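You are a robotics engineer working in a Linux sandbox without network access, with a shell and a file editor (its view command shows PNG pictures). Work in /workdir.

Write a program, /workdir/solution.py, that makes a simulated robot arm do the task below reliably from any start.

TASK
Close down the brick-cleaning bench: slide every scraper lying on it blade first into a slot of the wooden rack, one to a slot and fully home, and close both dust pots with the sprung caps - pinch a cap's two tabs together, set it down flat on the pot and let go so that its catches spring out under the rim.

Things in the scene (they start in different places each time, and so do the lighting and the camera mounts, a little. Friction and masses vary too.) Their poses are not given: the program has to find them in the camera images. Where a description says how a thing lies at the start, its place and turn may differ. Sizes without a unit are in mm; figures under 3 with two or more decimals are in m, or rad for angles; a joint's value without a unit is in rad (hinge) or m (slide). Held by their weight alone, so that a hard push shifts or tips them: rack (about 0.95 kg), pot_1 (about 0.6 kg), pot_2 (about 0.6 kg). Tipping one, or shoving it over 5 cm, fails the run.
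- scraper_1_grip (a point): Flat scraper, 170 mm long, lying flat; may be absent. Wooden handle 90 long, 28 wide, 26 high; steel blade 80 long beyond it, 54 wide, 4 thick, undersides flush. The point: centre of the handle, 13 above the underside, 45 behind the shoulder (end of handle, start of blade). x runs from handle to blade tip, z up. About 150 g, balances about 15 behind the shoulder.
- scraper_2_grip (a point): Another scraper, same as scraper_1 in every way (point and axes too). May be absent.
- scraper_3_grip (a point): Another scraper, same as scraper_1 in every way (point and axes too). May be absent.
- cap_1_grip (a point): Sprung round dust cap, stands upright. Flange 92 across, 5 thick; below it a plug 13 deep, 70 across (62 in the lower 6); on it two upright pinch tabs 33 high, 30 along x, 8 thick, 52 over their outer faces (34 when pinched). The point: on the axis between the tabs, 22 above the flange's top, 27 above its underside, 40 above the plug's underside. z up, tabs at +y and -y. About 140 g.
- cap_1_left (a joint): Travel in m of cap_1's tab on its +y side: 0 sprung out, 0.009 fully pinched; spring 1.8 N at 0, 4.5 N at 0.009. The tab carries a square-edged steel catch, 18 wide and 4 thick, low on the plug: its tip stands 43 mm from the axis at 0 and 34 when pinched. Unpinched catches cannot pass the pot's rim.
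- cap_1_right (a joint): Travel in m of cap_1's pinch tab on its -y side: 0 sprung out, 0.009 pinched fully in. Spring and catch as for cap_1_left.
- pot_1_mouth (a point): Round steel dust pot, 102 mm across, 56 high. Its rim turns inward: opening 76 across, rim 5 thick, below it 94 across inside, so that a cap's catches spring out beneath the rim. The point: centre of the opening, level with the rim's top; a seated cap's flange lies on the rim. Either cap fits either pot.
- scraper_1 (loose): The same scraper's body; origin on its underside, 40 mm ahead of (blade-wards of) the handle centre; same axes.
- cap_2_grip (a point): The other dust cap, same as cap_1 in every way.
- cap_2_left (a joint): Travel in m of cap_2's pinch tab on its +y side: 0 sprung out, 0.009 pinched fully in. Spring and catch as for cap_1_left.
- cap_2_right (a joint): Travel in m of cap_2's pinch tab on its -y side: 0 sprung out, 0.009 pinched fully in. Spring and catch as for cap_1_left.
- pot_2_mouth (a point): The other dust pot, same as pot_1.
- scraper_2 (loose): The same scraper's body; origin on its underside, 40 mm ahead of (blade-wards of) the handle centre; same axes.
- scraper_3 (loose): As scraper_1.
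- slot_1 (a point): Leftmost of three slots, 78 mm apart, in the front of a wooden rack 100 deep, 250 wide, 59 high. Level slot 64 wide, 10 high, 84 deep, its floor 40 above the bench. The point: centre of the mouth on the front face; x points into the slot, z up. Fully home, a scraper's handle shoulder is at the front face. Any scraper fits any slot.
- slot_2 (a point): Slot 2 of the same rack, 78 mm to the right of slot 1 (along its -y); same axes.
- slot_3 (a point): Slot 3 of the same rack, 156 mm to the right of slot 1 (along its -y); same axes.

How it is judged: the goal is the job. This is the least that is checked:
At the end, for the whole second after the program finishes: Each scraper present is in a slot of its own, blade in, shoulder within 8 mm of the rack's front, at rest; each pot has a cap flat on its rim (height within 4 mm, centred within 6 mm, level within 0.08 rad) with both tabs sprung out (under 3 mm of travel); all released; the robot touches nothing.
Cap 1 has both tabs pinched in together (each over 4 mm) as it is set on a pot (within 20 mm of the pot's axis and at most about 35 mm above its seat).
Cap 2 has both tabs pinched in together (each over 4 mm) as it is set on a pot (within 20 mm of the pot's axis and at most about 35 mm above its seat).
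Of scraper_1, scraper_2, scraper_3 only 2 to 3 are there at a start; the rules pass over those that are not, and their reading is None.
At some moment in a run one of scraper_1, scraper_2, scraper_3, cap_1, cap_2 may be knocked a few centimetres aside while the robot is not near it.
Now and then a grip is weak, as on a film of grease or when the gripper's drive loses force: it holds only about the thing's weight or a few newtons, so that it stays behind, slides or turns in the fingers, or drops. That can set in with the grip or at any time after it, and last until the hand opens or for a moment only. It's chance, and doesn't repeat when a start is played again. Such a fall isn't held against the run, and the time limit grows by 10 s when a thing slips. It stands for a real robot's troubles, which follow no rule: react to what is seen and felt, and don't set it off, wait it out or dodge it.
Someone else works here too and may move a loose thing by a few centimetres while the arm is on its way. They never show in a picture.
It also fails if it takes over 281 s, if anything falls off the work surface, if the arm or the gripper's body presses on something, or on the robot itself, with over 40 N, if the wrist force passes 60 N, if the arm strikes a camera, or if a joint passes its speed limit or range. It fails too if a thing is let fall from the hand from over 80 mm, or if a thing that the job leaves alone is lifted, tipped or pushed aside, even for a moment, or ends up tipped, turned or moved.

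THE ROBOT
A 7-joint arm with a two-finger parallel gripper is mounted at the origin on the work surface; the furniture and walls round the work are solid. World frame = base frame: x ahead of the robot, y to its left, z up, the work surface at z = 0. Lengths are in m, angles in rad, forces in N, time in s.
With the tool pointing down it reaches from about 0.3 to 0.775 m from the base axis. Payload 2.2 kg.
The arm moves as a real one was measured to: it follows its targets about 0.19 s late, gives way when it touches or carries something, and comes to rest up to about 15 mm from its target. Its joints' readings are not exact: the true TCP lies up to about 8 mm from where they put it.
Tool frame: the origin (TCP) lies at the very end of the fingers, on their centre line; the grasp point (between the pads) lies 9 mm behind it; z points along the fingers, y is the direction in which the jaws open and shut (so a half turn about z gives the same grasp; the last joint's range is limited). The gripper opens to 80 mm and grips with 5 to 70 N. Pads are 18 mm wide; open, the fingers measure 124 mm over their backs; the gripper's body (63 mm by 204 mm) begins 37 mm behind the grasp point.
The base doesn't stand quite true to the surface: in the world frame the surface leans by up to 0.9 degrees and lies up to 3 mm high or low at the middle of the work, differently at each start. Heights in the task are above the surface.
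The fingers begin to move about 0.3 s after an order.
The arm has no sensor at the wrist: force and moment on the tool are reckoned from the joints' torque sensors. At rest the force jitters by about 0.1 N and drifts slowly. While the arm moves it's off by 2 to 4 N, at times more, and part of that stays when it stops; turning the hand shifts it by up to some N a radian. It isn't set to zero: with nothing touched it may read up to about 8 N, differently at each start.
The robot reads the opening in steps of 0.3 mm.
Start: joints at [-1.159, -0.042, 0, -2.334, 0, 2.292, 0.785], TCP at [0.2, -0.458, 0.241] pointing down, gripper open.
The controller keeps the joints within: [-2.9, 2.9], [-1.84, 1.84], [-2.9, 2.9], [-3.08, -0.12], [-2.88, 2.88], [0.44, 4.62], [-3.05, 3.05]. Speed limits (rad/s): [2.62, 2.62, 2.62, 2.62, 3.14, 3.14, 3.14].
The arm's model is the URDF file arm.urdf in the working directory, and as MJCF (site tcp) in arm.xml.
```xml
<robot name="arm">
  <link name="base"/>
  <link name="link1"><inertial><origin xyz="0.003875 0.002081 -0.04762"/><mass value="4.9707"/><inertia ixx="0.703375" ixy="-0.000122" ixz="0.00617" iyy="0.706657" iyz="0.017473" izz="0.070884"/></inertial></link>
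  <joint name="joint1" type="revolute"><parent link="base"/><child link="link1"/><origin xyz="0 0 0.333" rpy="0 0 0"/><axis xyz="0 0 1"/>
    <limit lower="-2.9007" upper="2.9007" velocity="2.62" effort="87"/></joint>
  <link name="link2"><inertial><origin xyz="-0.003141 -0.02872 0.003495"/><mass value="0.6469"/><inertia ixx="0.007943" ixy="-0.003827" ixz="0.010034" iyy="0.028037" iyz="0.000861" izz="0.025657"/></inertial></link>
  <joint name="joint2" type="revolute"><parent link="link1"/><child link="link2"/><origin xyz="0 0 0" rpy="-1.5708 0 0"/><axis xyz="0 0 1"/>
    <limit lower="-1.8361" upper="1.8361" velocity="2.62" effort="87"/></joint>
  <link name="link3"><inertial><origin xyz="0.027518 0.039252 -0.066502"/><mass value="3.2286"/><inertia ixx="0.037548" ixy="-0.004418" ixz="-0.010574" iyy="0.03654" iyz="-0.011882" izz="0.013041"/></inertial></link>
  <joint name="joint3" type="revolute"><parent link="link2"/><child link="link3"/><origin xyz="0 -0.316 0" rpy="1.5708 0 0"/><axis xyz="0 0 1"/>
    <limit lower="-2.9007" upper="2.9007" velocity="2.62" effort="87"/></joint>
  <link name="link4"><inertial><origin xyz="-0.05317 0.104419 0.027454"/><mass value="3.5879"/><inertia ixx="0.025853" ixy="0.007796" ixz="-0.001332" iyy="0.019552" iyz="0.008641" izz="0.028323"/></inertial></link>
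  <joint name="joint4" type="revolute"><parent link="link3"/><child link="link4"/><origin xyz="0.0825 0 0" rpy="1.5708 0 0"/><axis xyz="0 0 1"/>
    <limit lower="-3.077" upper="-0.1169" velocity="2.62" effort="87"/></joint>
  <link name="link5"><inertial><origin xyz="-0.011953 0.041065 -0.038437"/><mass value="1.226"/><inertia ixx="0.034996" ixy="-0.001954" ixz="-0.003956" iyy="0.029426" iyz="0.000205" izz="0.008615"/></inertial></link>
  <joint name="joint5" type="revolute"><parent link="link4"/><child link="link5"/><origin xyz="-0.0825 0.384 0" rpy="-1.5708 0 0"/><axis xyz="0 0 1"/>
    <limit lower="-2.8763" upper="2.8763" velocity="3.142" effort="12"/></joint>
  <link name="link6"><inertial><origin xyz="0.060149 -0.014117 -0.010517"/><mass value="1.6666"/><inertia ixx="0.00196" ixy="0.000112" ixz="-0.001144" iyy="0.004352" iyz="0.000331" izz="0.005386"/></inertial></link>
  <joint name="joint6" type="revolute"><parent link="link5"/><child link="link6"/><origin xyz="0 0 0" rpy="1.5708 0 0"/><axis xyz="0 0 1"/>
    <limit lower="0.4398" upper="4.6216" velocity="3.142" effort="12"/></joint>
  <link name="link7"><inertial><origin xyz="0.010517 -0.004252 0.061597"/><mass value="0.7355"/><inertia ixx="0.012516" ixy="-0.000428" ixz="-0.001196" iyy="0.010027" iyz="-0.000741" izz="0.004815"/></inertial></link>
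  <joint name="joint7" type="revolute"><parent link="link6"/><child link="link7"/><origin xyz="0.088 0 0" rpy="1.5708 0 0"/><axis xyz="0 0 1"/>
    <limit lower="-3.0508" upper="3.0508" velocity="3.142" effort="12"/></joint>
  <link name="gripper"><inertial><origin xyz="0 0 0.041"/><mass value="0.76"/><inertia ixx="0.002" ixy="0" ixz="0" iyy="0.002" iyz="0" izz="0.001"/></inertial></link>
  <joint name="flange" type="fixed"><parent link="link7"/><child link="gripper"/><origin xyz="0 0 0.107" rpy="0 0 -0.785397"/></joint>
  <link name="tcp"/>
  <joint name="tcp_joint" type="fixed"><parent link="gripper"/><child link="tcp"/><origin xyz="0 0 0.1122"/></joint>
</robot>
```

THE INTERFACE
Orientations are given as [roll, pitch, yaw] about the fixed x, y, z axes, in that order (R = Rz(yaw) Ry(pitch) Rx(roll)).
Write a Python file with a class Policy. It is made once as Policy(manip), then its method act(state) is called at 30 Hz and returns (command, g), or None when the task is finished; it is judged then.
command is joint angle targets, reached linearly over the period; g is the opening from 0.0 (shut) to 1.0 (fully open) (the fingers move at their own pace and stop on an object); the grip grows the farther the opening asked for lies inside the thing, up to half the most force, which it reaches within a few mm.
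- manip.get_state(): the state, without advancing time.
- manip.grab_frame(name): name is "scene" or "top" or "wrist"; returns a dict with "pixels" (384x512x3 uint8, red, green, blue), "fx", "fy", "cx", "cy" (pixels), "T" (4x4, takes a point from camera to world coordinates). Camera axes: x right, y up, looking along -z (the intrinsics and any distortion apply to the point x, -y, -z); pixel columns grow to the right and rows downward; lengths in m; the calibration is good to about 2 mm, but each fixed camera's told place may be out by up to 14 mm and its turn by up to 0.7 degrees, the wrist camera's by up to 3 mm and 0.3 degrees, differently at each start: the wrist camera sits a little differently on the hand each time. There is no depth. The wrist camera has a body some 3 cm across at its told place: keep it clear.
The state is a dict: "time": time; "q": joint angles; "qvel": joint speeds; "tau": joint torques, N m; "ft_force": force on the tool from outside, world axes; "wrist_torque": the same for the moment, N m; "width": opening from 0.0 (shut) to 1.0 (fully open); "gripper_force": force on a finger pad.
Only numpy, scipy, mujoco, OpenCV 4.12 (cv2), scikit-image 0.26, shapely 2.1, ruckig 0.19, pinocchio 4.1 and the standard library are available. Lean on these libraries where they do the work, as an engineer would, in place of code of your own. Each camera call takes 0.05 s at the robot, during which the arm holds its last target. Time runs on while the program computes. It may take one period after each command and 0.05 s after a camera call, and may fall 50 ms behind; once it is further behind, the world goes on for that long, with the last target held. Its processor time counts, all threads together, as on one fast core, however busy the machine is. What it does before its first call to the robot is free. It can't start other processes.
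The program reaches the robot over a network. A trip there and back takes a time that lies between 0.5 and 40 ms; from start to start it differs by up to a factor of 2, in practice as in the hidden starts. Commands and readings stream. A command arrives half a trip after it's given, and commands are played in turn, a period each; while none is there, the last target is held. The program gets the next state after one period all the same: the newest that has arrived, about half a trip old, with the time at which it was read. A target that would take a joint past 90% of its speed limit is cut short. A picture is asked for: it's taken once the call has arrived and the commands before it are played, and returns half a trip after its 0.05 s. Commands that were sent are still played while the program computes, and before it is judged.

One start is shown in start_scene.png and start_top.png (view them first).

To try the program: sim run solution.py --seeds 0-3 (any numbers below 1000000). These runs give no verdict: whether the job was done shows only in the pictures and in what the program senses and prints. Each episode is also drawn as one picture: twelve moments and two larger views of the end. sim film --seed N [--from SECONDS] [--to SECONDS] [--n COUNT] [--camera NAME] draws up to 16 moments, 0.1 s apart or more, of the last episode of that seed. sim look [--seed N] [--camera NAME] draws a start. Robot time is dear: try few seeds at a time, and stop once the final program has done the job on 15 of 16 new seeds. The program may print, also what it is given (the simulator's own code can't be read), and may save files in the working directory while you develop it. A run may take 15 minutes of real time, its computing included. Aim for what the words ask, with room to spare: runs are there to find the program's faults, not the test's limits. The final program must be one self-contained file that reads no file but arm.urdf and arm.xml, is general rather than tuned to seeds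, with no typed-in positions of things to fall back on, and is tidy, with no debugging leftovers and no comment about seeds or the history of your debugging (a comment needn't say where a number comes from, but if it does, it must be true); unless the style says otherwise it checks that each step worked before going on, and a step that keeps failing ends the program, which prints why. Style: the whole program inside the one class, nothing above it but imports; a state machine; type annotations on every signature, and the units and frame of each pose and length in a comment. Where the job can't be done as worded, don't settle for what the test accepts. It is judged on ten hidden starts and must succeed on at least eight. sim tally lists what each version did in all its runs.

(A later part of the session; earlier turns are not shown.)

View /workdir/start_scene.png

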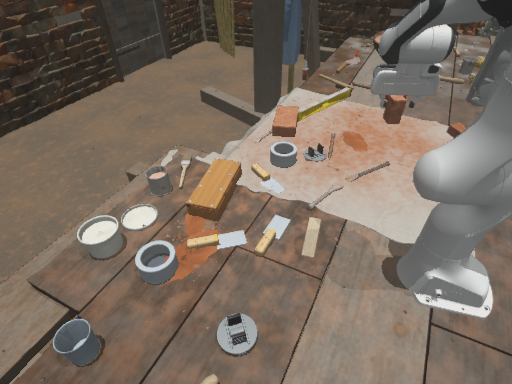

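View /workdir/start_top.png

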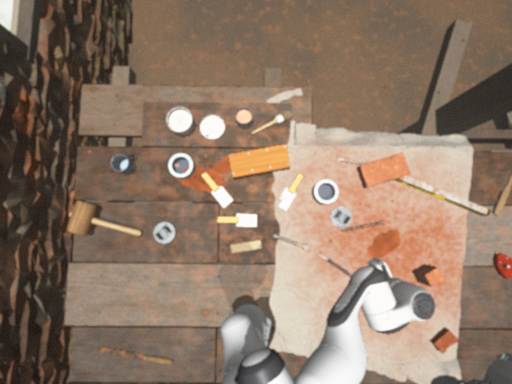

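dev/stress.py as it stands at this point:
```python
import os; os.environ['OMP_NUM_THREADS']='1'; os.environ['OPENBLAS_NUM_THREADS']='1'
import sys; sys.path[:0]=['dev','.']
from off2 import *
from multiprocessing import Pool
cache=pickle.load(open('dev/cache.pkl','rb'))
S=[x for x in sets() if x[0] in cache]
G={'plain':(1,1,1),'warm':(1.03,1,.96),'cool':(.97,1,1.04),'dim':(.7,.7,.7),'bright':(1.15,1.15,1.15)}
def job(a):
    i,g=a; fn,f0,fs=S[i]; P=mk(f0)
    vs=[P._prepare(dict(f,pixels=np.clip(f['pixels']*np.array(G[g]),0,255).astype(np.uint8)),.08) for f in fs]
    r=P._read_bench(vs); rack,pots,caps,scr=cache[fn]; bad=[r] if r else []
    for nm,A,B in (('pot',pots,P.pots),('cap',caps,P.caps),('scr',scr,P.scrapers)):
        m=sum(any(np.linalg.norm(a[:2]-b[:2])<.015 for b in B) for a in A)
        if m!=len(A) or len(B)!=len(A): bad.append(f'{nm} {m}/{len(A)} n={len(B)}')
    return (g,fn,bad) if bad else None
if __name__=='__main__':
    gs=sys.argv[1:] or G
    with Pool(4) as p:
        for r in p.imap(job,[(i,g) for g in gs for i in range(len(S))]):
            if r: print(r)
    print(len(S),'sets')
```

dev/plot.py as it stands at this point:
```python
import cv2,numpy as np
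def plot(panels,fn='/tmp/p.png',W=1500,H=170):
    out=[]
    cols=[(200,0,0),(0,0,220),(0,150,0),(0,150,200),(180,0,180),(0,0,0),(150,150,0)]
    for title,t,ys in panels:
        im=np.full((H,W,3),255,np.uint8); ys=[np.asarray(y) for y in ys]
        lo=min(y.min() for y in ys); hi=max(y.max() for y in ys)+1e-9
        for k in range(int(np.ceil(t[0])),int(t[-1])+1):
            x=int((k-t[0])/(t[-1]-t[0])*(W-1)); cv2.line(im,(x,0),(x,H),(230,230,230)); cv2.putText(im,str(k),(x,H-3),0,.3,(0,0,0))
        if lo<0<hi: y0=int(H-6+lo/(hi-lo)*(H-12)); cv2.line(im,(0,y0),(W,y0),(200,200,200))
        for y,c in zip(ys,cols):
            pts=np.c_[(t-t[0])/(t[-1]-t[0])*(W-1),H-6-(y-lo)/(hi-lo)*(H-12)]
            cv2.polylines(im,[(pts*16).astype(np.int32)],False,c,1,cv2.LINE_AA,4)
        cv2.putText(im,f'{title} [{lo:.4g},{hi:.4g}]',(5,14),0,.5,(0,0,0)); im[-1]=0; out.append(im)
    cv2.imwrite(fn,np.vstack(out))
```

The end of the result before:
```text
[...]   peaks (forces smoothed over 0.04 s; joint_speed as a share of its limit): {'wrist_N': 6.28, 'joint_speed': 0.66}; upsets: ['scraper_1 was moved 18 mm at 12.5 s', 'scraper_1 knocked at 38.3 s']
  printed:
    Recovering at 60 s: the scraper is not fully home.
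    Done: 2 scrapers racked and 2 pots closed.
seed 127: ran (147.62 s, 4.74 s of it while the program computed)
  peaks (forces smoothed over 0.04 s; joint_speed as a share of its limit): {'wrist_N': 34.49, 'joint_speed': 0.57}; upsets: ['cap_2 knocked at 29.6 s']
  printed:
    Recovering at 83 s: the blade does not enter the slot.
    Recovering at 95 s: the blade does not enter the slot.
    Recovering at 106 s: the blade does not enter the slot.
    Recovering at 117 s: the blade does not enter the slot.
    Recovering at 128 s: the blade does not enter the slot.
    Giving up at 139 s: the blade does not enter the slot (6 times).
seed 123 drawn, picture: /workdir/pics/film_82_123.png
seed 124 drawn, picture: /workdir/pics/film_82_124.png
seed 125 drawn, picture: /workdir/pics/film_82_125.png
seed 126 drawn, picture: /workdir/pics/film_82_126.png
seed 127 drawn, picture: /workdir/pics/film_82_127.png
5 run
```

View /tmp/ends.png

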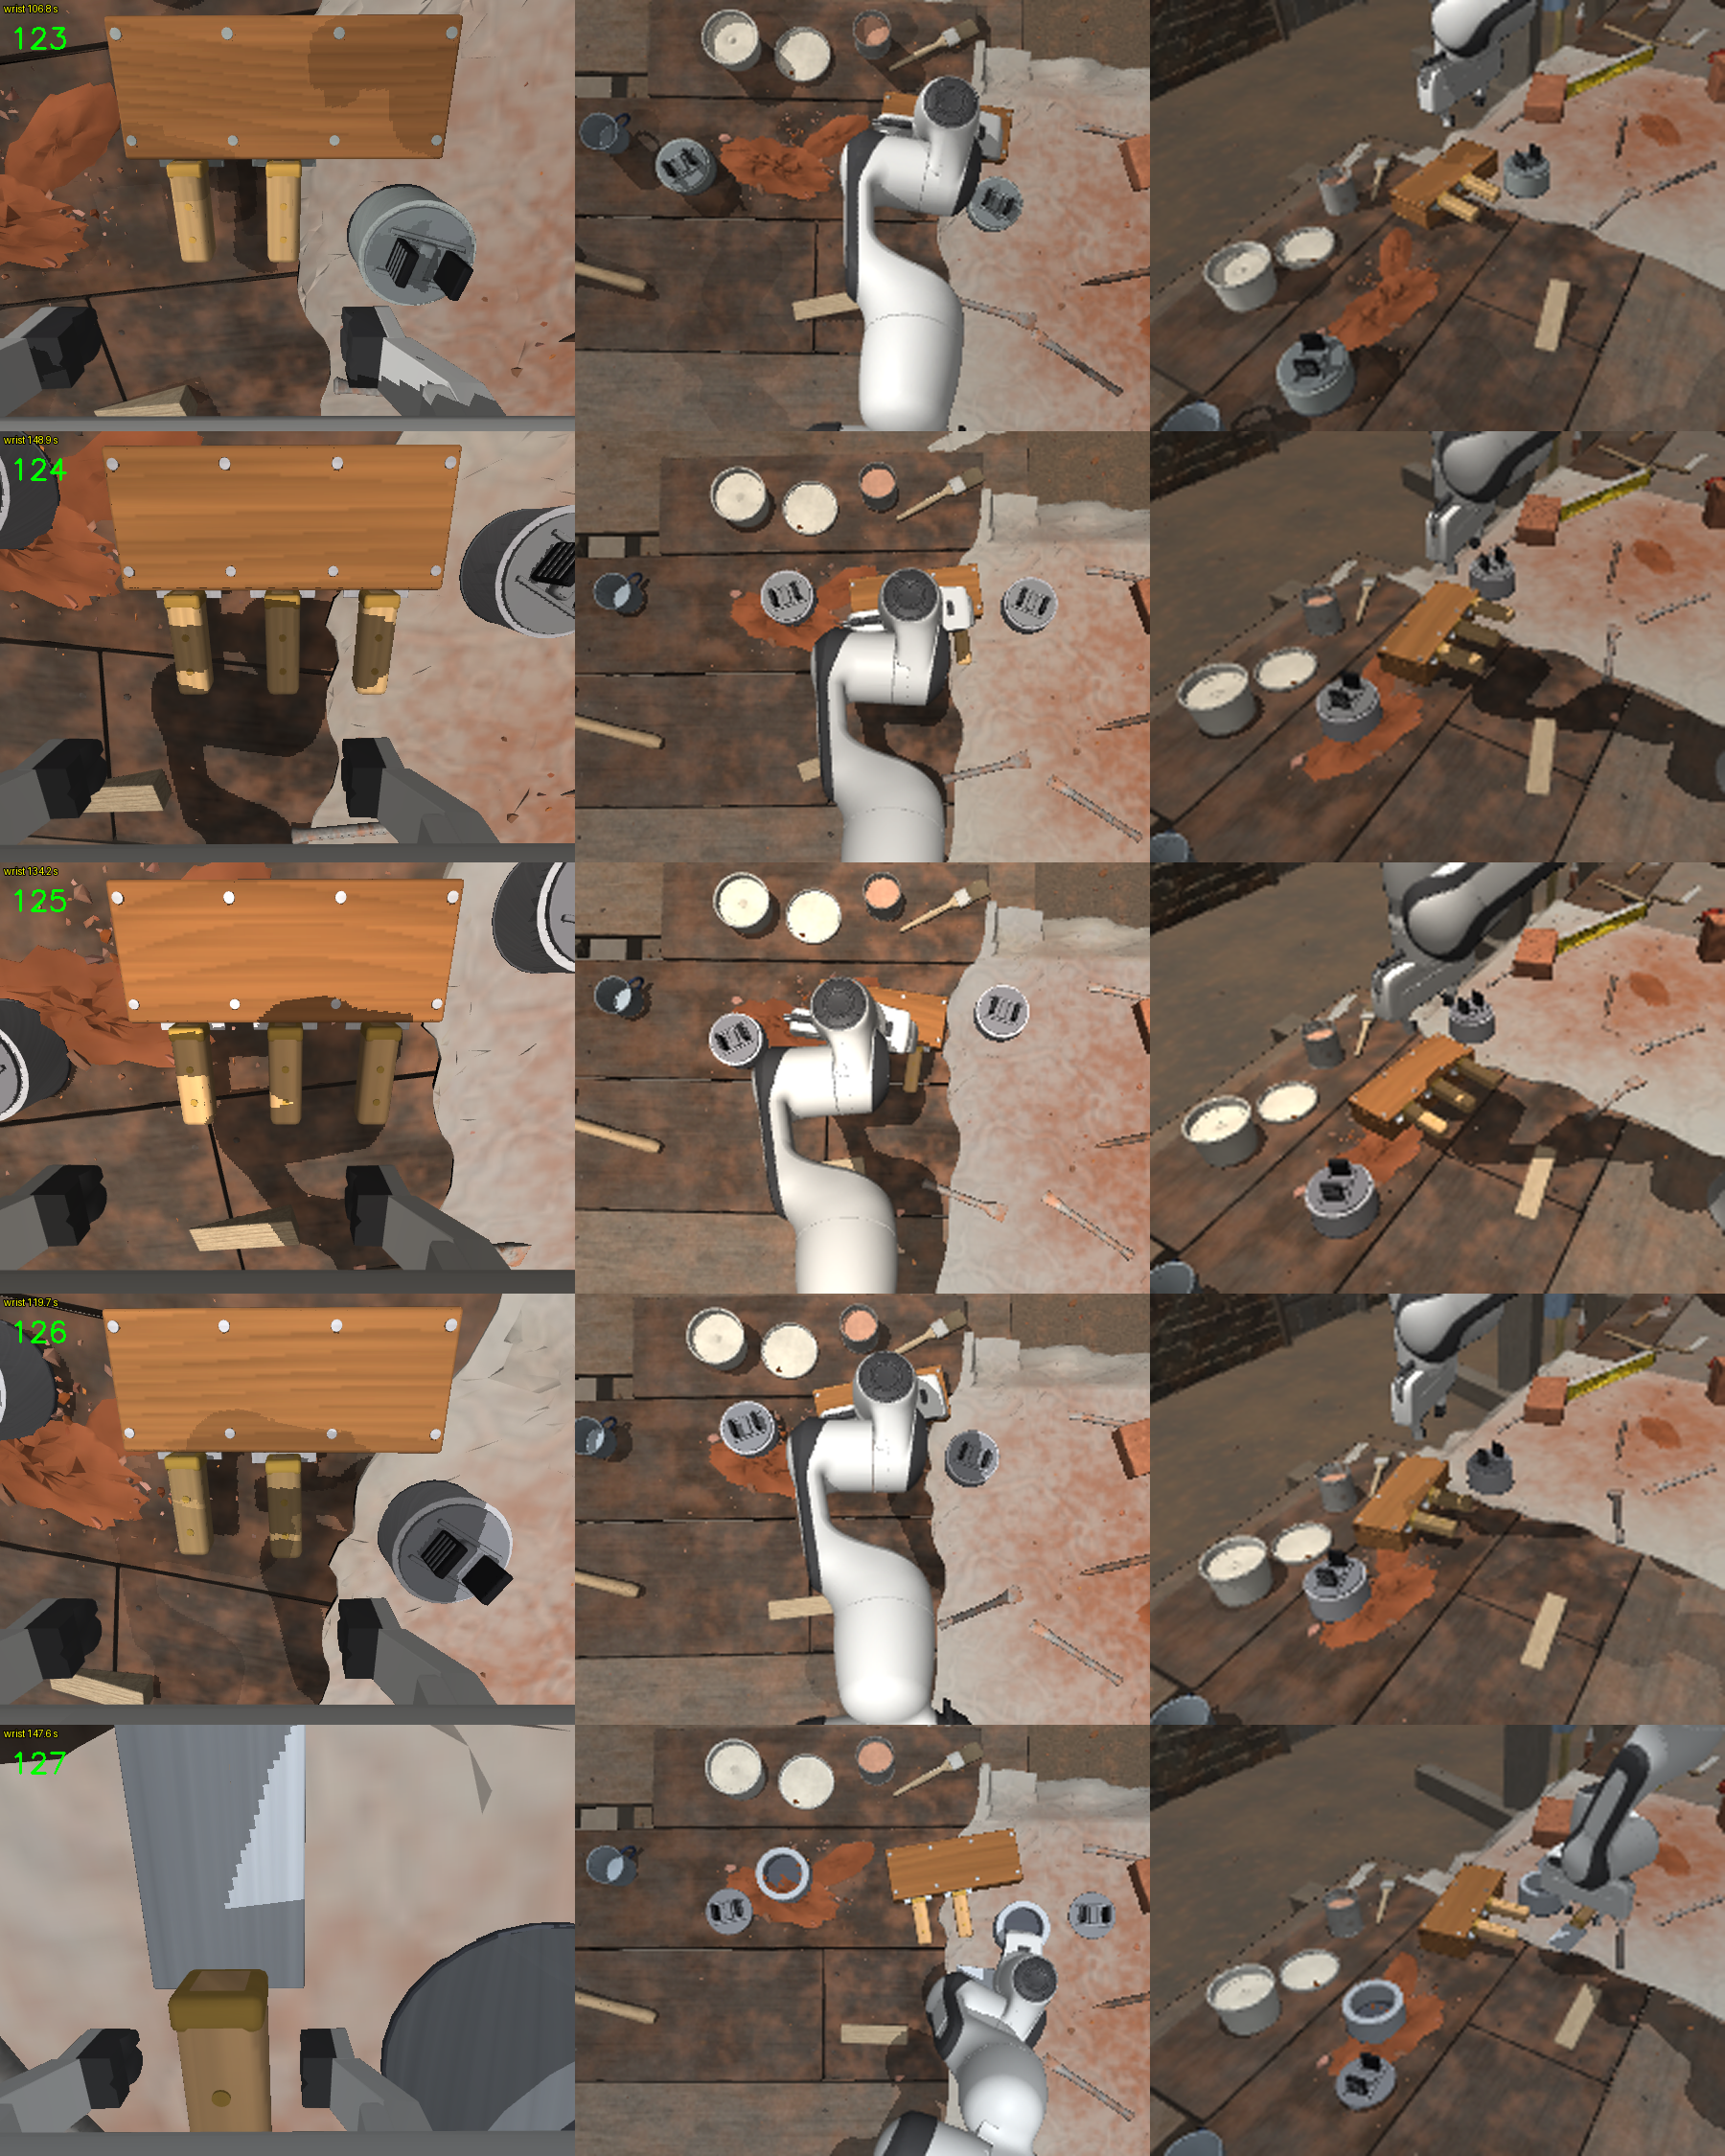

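```bash
cd /workdir && sim film --seed 127 --from 0 --to 84 --n 2 --camera top; sim film --seed 127 --from 76 --to 84 --n 9 --camera wrist;  sim film --seed 127 --from 78 --to 83 --n 4 --camera scene; cat > /tmp/c6.py <<'EOF'
import sys; sys.path[:0]=['dev','.']
from stress import *
P=Policy(None); rows=[]
for fn,(rack,pots,caps,scr) in cache.items():
    for p in pots:
        l=P._relative(rack,p); rows.append((round(abs(l[1])*1e3-78-51),round(l[0]*1e3),round(l[1]*1e3),len(scr),fn[5:16]))
for r in sorted(rows)[:20]: print(r)
print(len(cache))
EOF
python /tmp/c6.py
```

```text
picture: /workdir/pics/part_5_127.png
picture: /workdir/pics/part_6_127.png
picture: /workdir/pics/part_7_127.png
(60, -50, 189, 3, 'sv_03277.pk')
(68, -53, -197, 2, 'run_26709_9')
(76, -35, 205, 2, 'sv_42128.pk')
(77, -16, -206, 3, 'sv_94095.pk')
(79, -46, 208, 2, 'survey_2095')
(81, -73, -210, 3, 'sv_46078.pk')
(81, 22, -210, 2, 'sv_45558.pk')
(81, 40, 210, 3, 'run_25424_6')
(83, 103, -212, 2, 'sv_21671.pk')
(84, 53, -213, 3, 'sv_93011.pk')
(85, -76, -214, 3, 'sv_44360.pk')
(88, -27, 217, 3, 'sv_32334.pk')
(88, 8, 217, 3, 'run_25423_0')
(88, 54, 217, 2, 'survey_2100')
(89, 49, 218, 3, 'survey_2095')
(93, -58, -222, 3, 'sv_45133.pk')
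(93, 29, 222, 3, 'sv_45133.pk')
(99, 45, -228, 3, 'sv_32231.pk')
(100, -4, -229, 3, 'sv_01675.pk')
(101, -84, 230, 3, 'survey_2095')
38
```

View /workdir/pics/part_5_127.png

View /workdir/pics/part_6_127.png

View /workdir/pics/part_7_127.png

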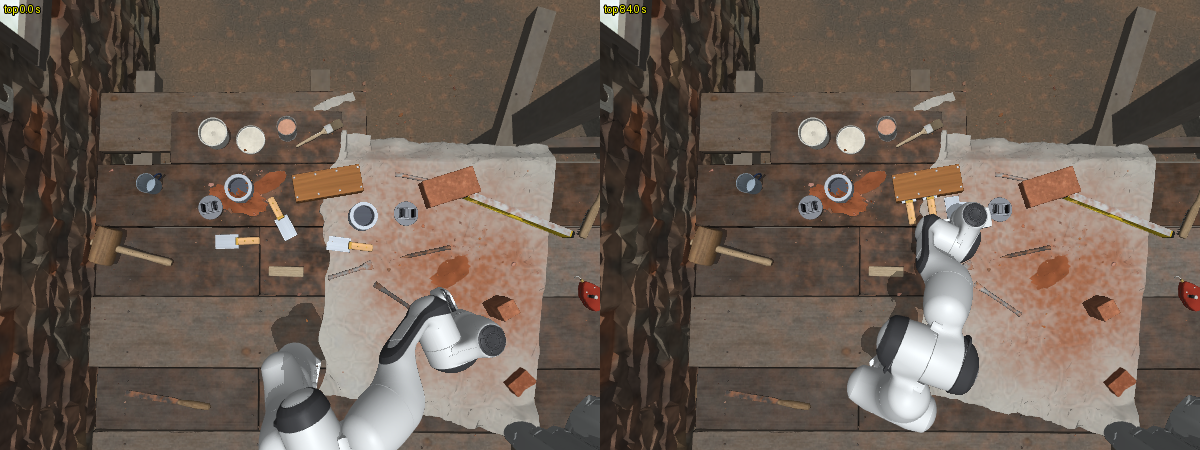

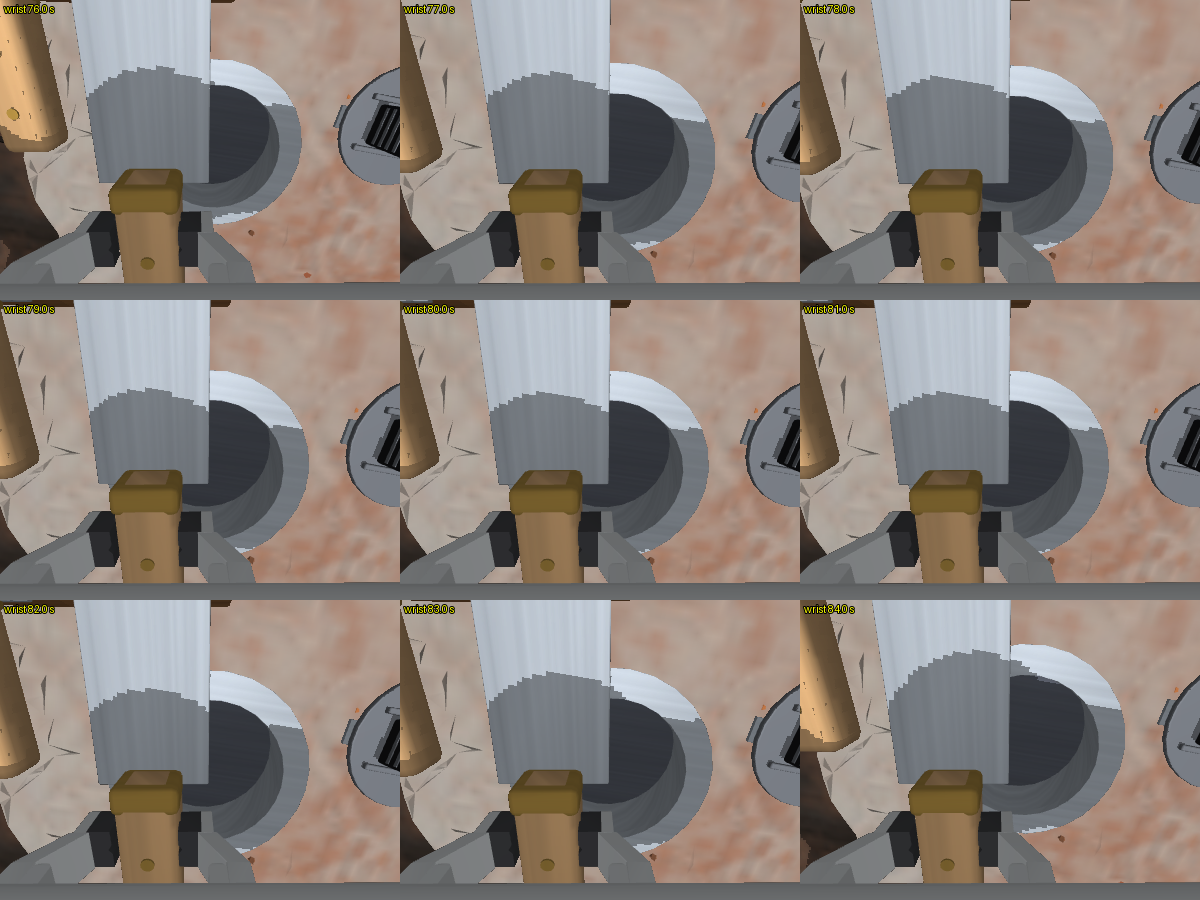

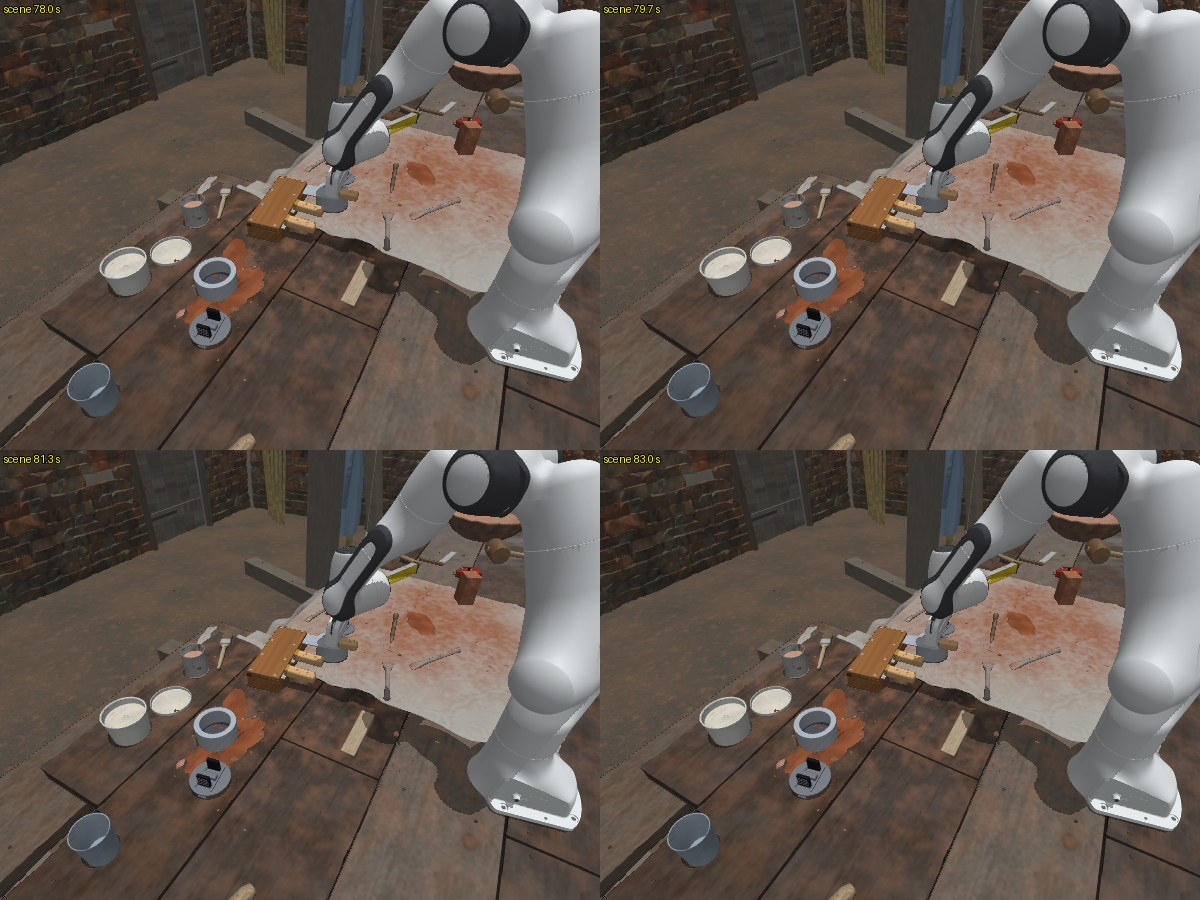

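```bash
cd /workdir && md5sum solution.py; sim tally | tail -9; grep -n -i "seed\|debug\|open(" solution.py; wc -l solution.py
```

```text
94c4b3910357eec1ac75a20d8f51a6dc  solution.py
version 7, dev/dbg.py: 4 runs, on seeds 6-9; peak wrist force 11 N, highest fall 19 mm, largest shift of a thing to be left alone 0 mm
version 8, dev/dbg.py: 2 runs, on seeds 10-11; peak wrist force 10 N, highest fall 31 mm, largest shift of a thing to be left alone 0 mm
version 9, dev/dbg.py: 4 runs, on seeds 12-15; peak wrist force 13 N, highest fall 1 mm, largest shift of a thing to be left alone 0 mm
version 10, solution.py: 4 runs, on seeds 100-103; peak wrist force 8 N, highest fall 1 mm, largest shift of a thing to be left alone 0 mm
version 11, dev/dbg.py: 2 runs, on seeds 102-103; peak wrist force 11 N, highest fall 1 mm, largest shift of a thing to be left alone 0 mm
version 12, dev/dbg.py: 2 runs, on seeds 102-103; peak wrist force 18 N, highest fall 0 mm, largest shift of a thing to be left alone 0 mm
version 13, solution.py: 8 runs, on seeds 104-111; peak wrist force 8 N, highest fall 1 mm, largest shift of a thing to be left alone 0 mm
version 14, dev/dbg.py: 21 runs, on seeds 111,200-219; peak wrist force 1 N, highest fall 0 mm, largest shift of a thing to be left alone 0 mm
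version 15, solution.py as it stands: 17 runs, on seeds 111-127; peak wrist force 34 N, highest fall 3 mm, largest shift of a thing to be left alone 5 mm
1314 solution.py
```

```bash
cd /workdir && sim tally --help 2>&1 | head; sim film --help 2>&1 | head -20; cat > /tmp/d.py <<'EOF'
import subprocess,cv2,numpy as np
T={111:139,112:106,113:146,114:151,115:122,116:170,117:140,118:132,119:138,120:108,121:160,122:105,123:106,124:148,125:134,126:119,127:147}
out=[]
for s,t in T.items():
    f=subprocess.run(f'sim film --seed {s} --from 0 --to {t} --n 2 --camera scene',shell=True,capture_output=True,text=True).stdout.split()[-1]
    im=cv2.imread(f); a,b=im[:,:600],im[:,600:]
    w=np.s_[160:330,310:470]
    A,B=[cv2.resize(x[w],None,fx=2,fy=2,interpolation=cv2.INTER_CUBIC) for x in (a,b)]
    g=lambda x:cv2.cvtColor(x,cv2.COLOR_BGR2GRAY)
    r=np.dstack([g(B),g(B),g(A)]); r=np.clip(r*1.5,0,255).astype(np.uint8); cv2.putText(r,str(s),(5,25),0,.8,(0,255,0),2); out.append(r); print(s,f)
out.append(out[0]*0)
cv2.imwrite('/tmp/p.png',np.vstack([np.hstack(out[i:i+6]) for i in (0,6,12)]))
EOF
python /tmp/d.py
```

View /tmp/p.png

```text
usage: sim tally [-h] [program]

positional arguments:
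  program

options:
  -h, --help  show this help message and exit
usage: sim film [-h] [--seed SEED] [--from START] [--to STOP] [--n N]
                [--camera CAMERA]

options:
  -h, --help       show this help message and exit
  --seed SEED
  --from START
  --to STOP
  --n N
  --camera CAMERA
111 /workdir/pics/part_8_111.png
112 /workdir/pics/part_9_112.png
113 /workdir/pics/part_10_113.png
114 /workdir/pics/part_11_114.png
115 /workdir/pics/part_12_115.png
116 /workdir/pics/part_13_116.png
117 /workdir/pics/part_14_117.png
118 /workdir/pics/part_15_118.png
119 /workdir/pics/part_16_119.png
120 /workdir/pics/part_17_120.png
121 /workdir/pics/part_18_121.png
122 /workdir/pics/part_19_122.png
123 /workdir/pics/part_20_123.png
124 /workdir/pics/part_21_124.png
125 /workdir/pics/part_22_125.png
126 /workdir/pics/part_23_126.png
127 /workdir/pics/part_24_127.png
```

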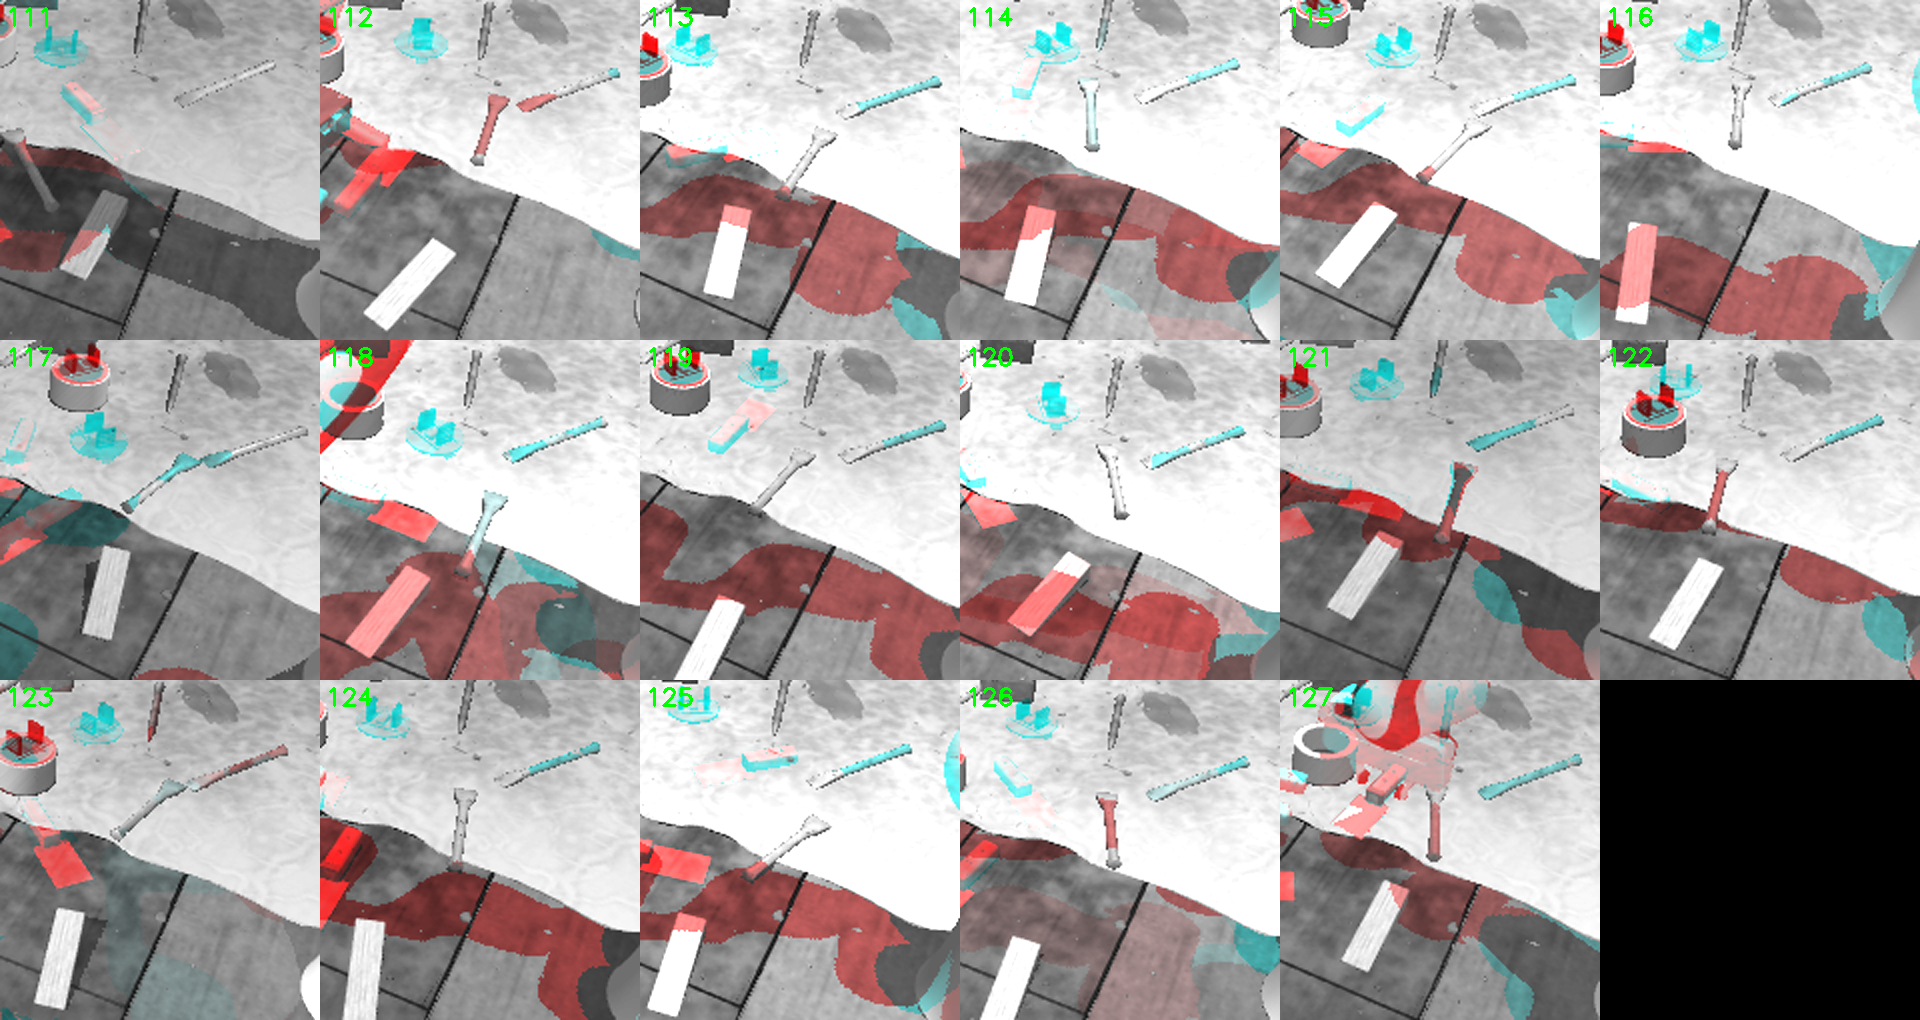

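```bash
cd /workdir && sim film --seed 121 --from 12 --to 34 --n 12 --camera wrist; sim film --seed 121 --from 14 --to 30 --n 9 --camera top
```

```text
picture: /workdir/pics/part_25_121.png
picture: /workdir/pics/part_26_121.png
```

View /workdir/pics/part_25_121.png

View /workdir/pics/part_26_121.png

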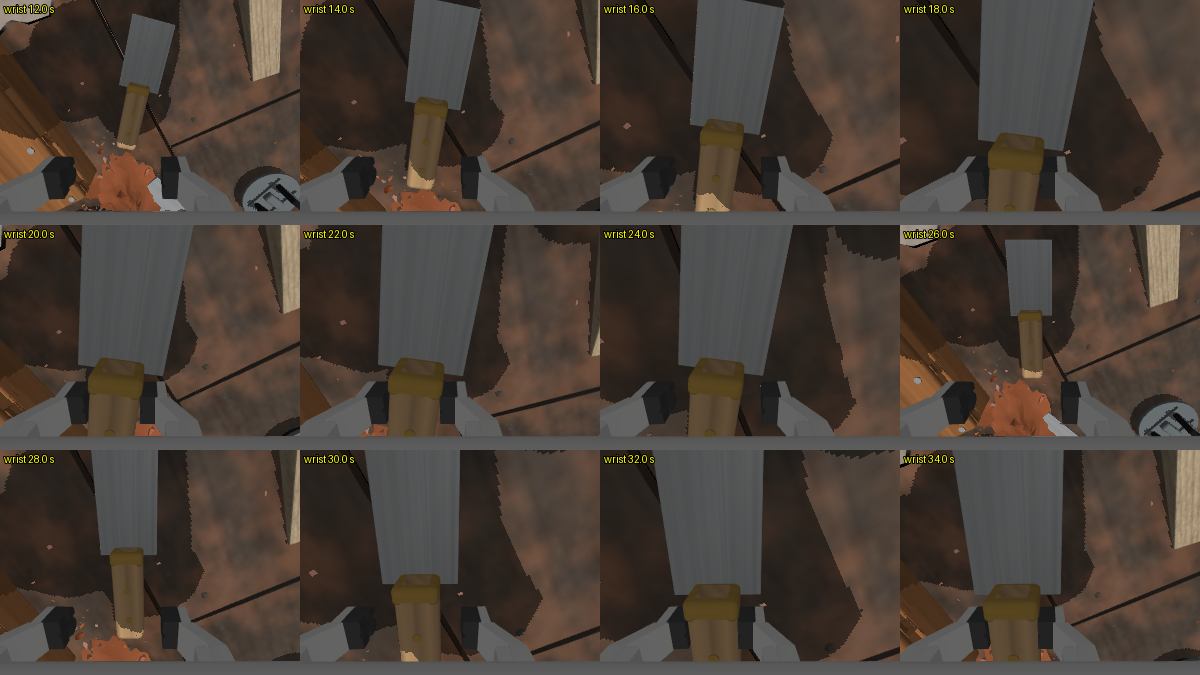

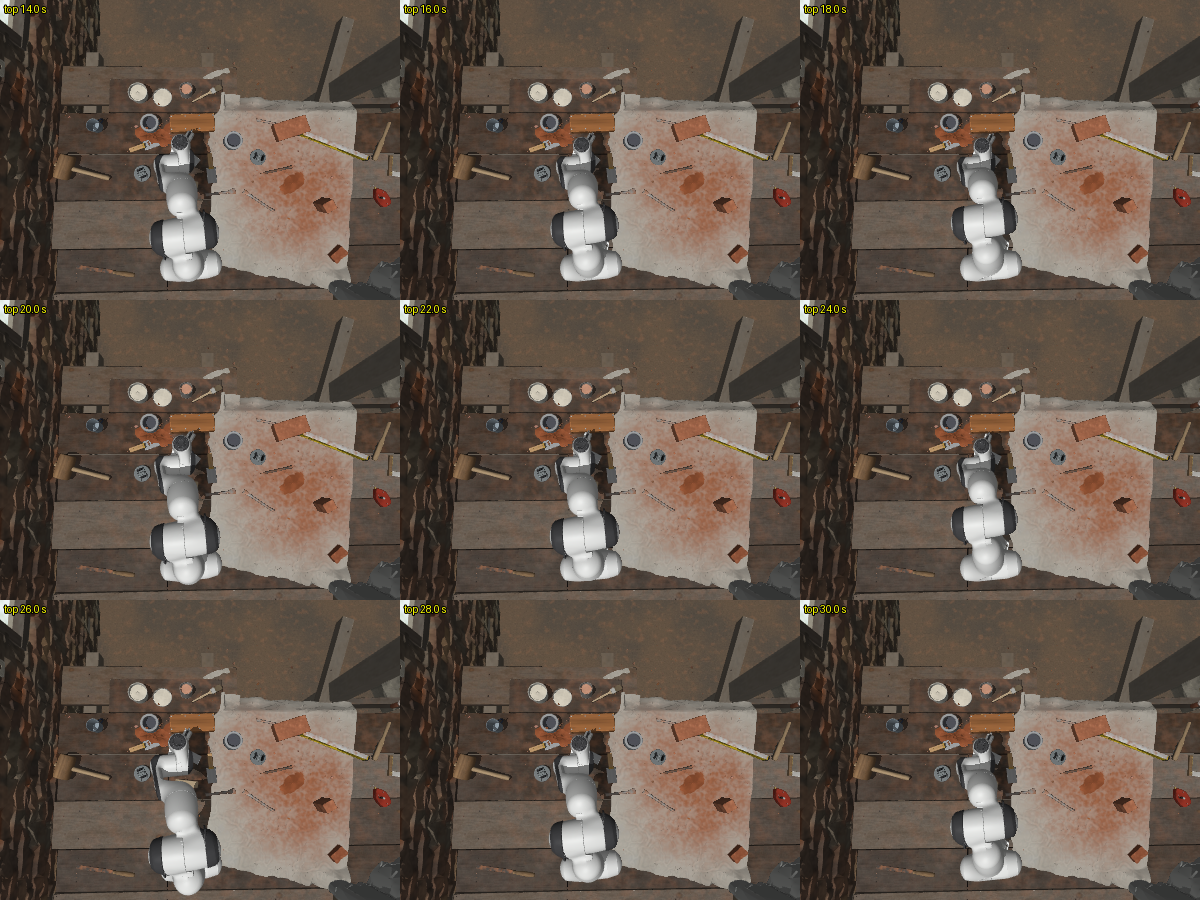

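```bash
cd /workdir && cat > /tmp/d.py <<'EOF'
import subprocess,cv2,numpy as np
out=[]
for a,b in ((0,58.2),(58.4,59.4),(70,76),(80,84),(88,93),(97,160)):
    f=subprocess.run(f'sim film --seed 121 --from {a} --to {b} --n 2 --camera scene',shell=True,capture_output=True,text=True).stdout.split()[-1]
    im=cv2.imread(f)
    for x,t in ((im[:,:600],a),(im[:,600:],b)):
        r=cv2.resize(x[190:290,300:420],None,fx=4,fy=4,interpolation=cv2.INTER_CUBIC); r=np.clip(r*1.5,0,255).astype(np.uint8); cv2.putText(r,str(t),(5,25),0,.8,(0,255,0),2)
        cv2.line(r,(400,0),(400,400),(255,0,0),1); cv2.line(r,(0,128),(480,128),(255,0,0),1); out.append(r)
cv2.imwrite('/tmp/p.png',np.vstack([np.hstack(out[i:i+4]) for i in (0,4,8)]))
EOF
python /tmp/d.py
```

View /tmp/p.png

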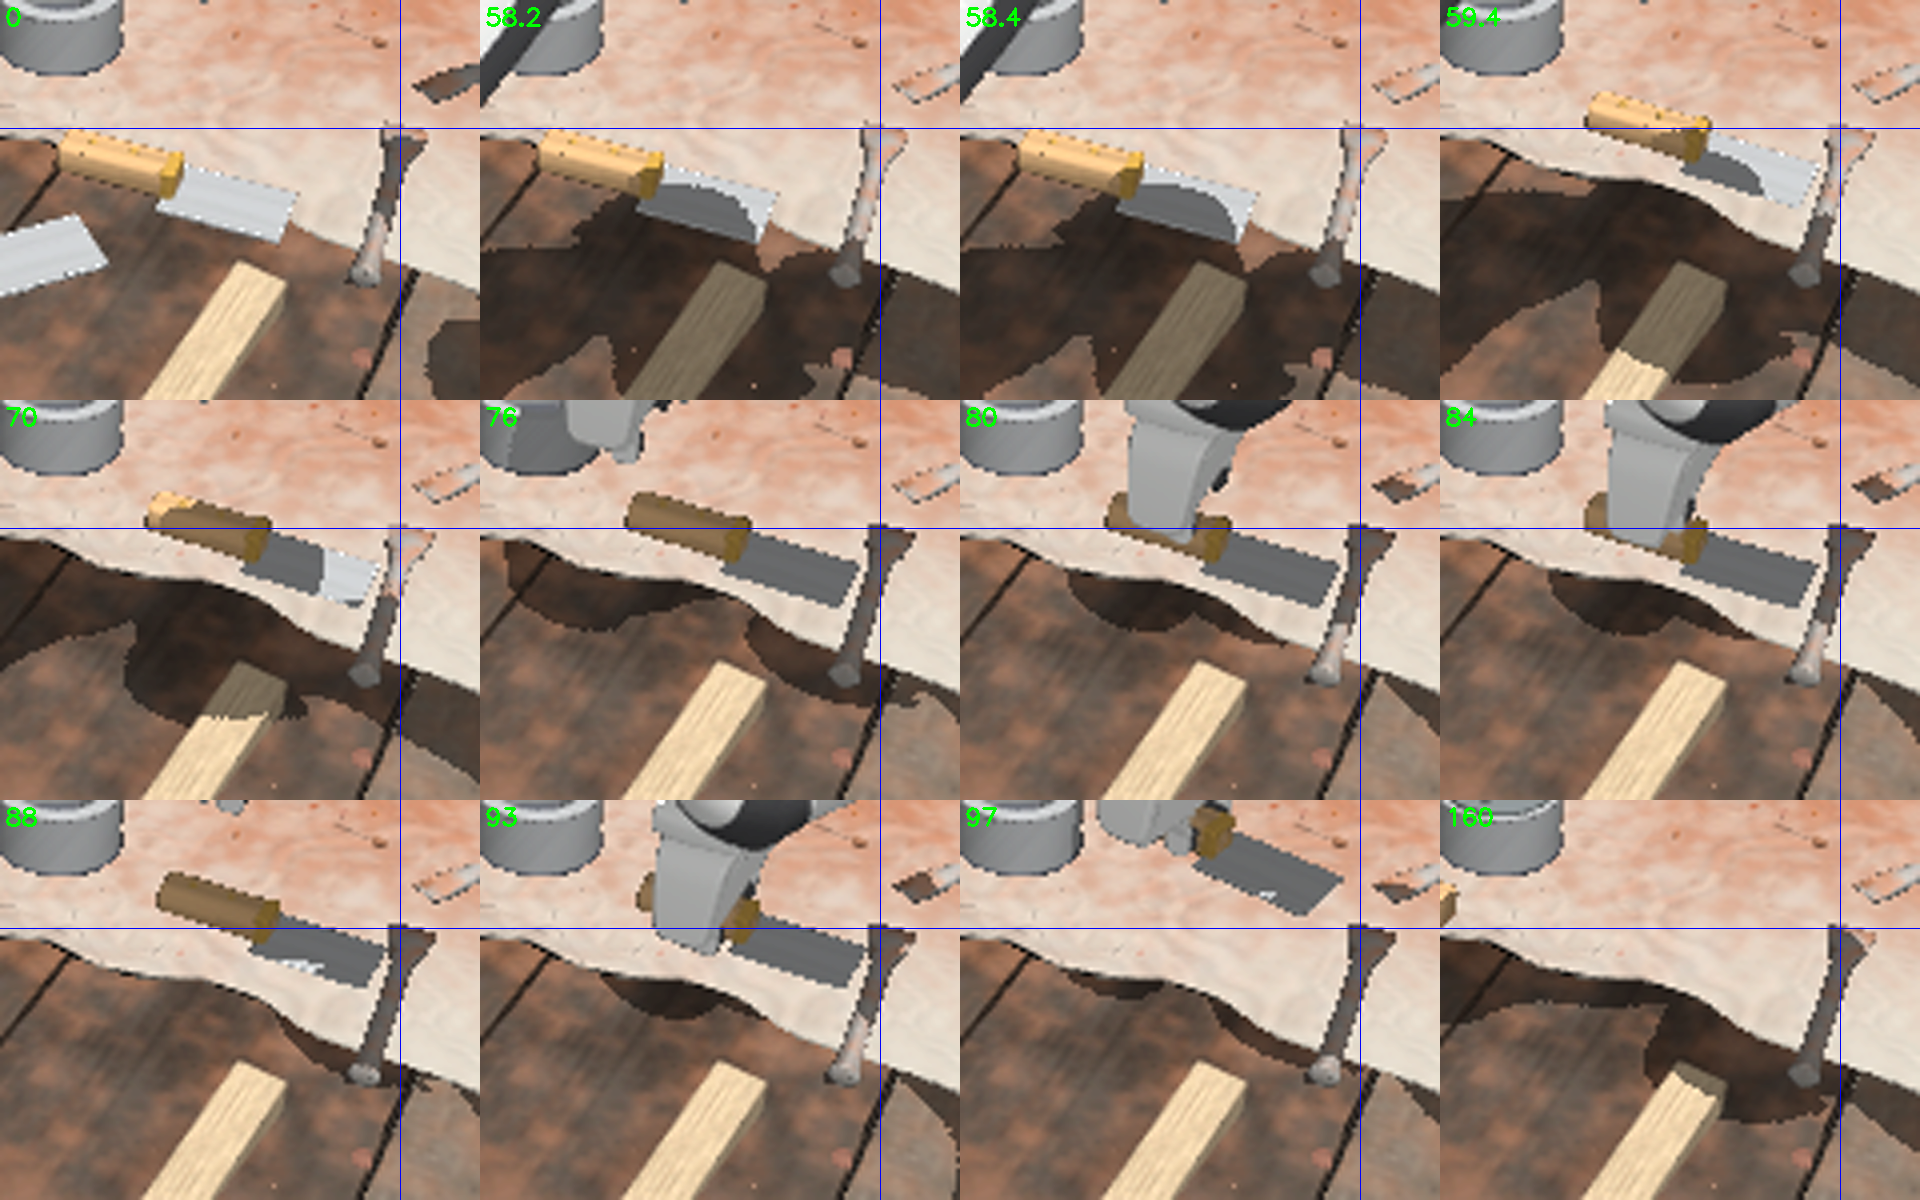

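```bash
cd /workdir && sim film --seed 121 --from 81 --to 88.5 --n 16 --camera wrist && cp "$(ls -t pics/part*121.png | head -1)" /tmp/p.png
```

View /tmp/p.png

```text
picture: /workdir/pics/part_33_121.png
```

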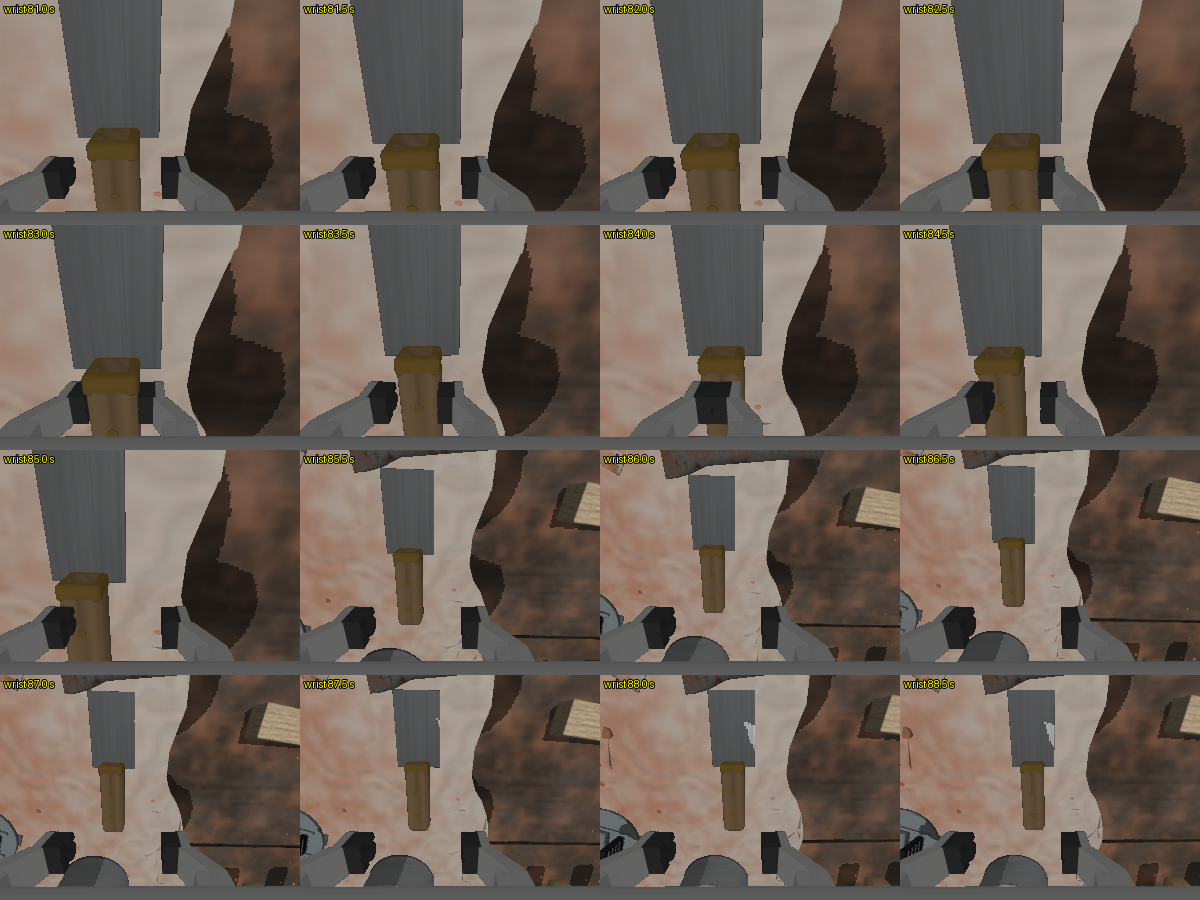

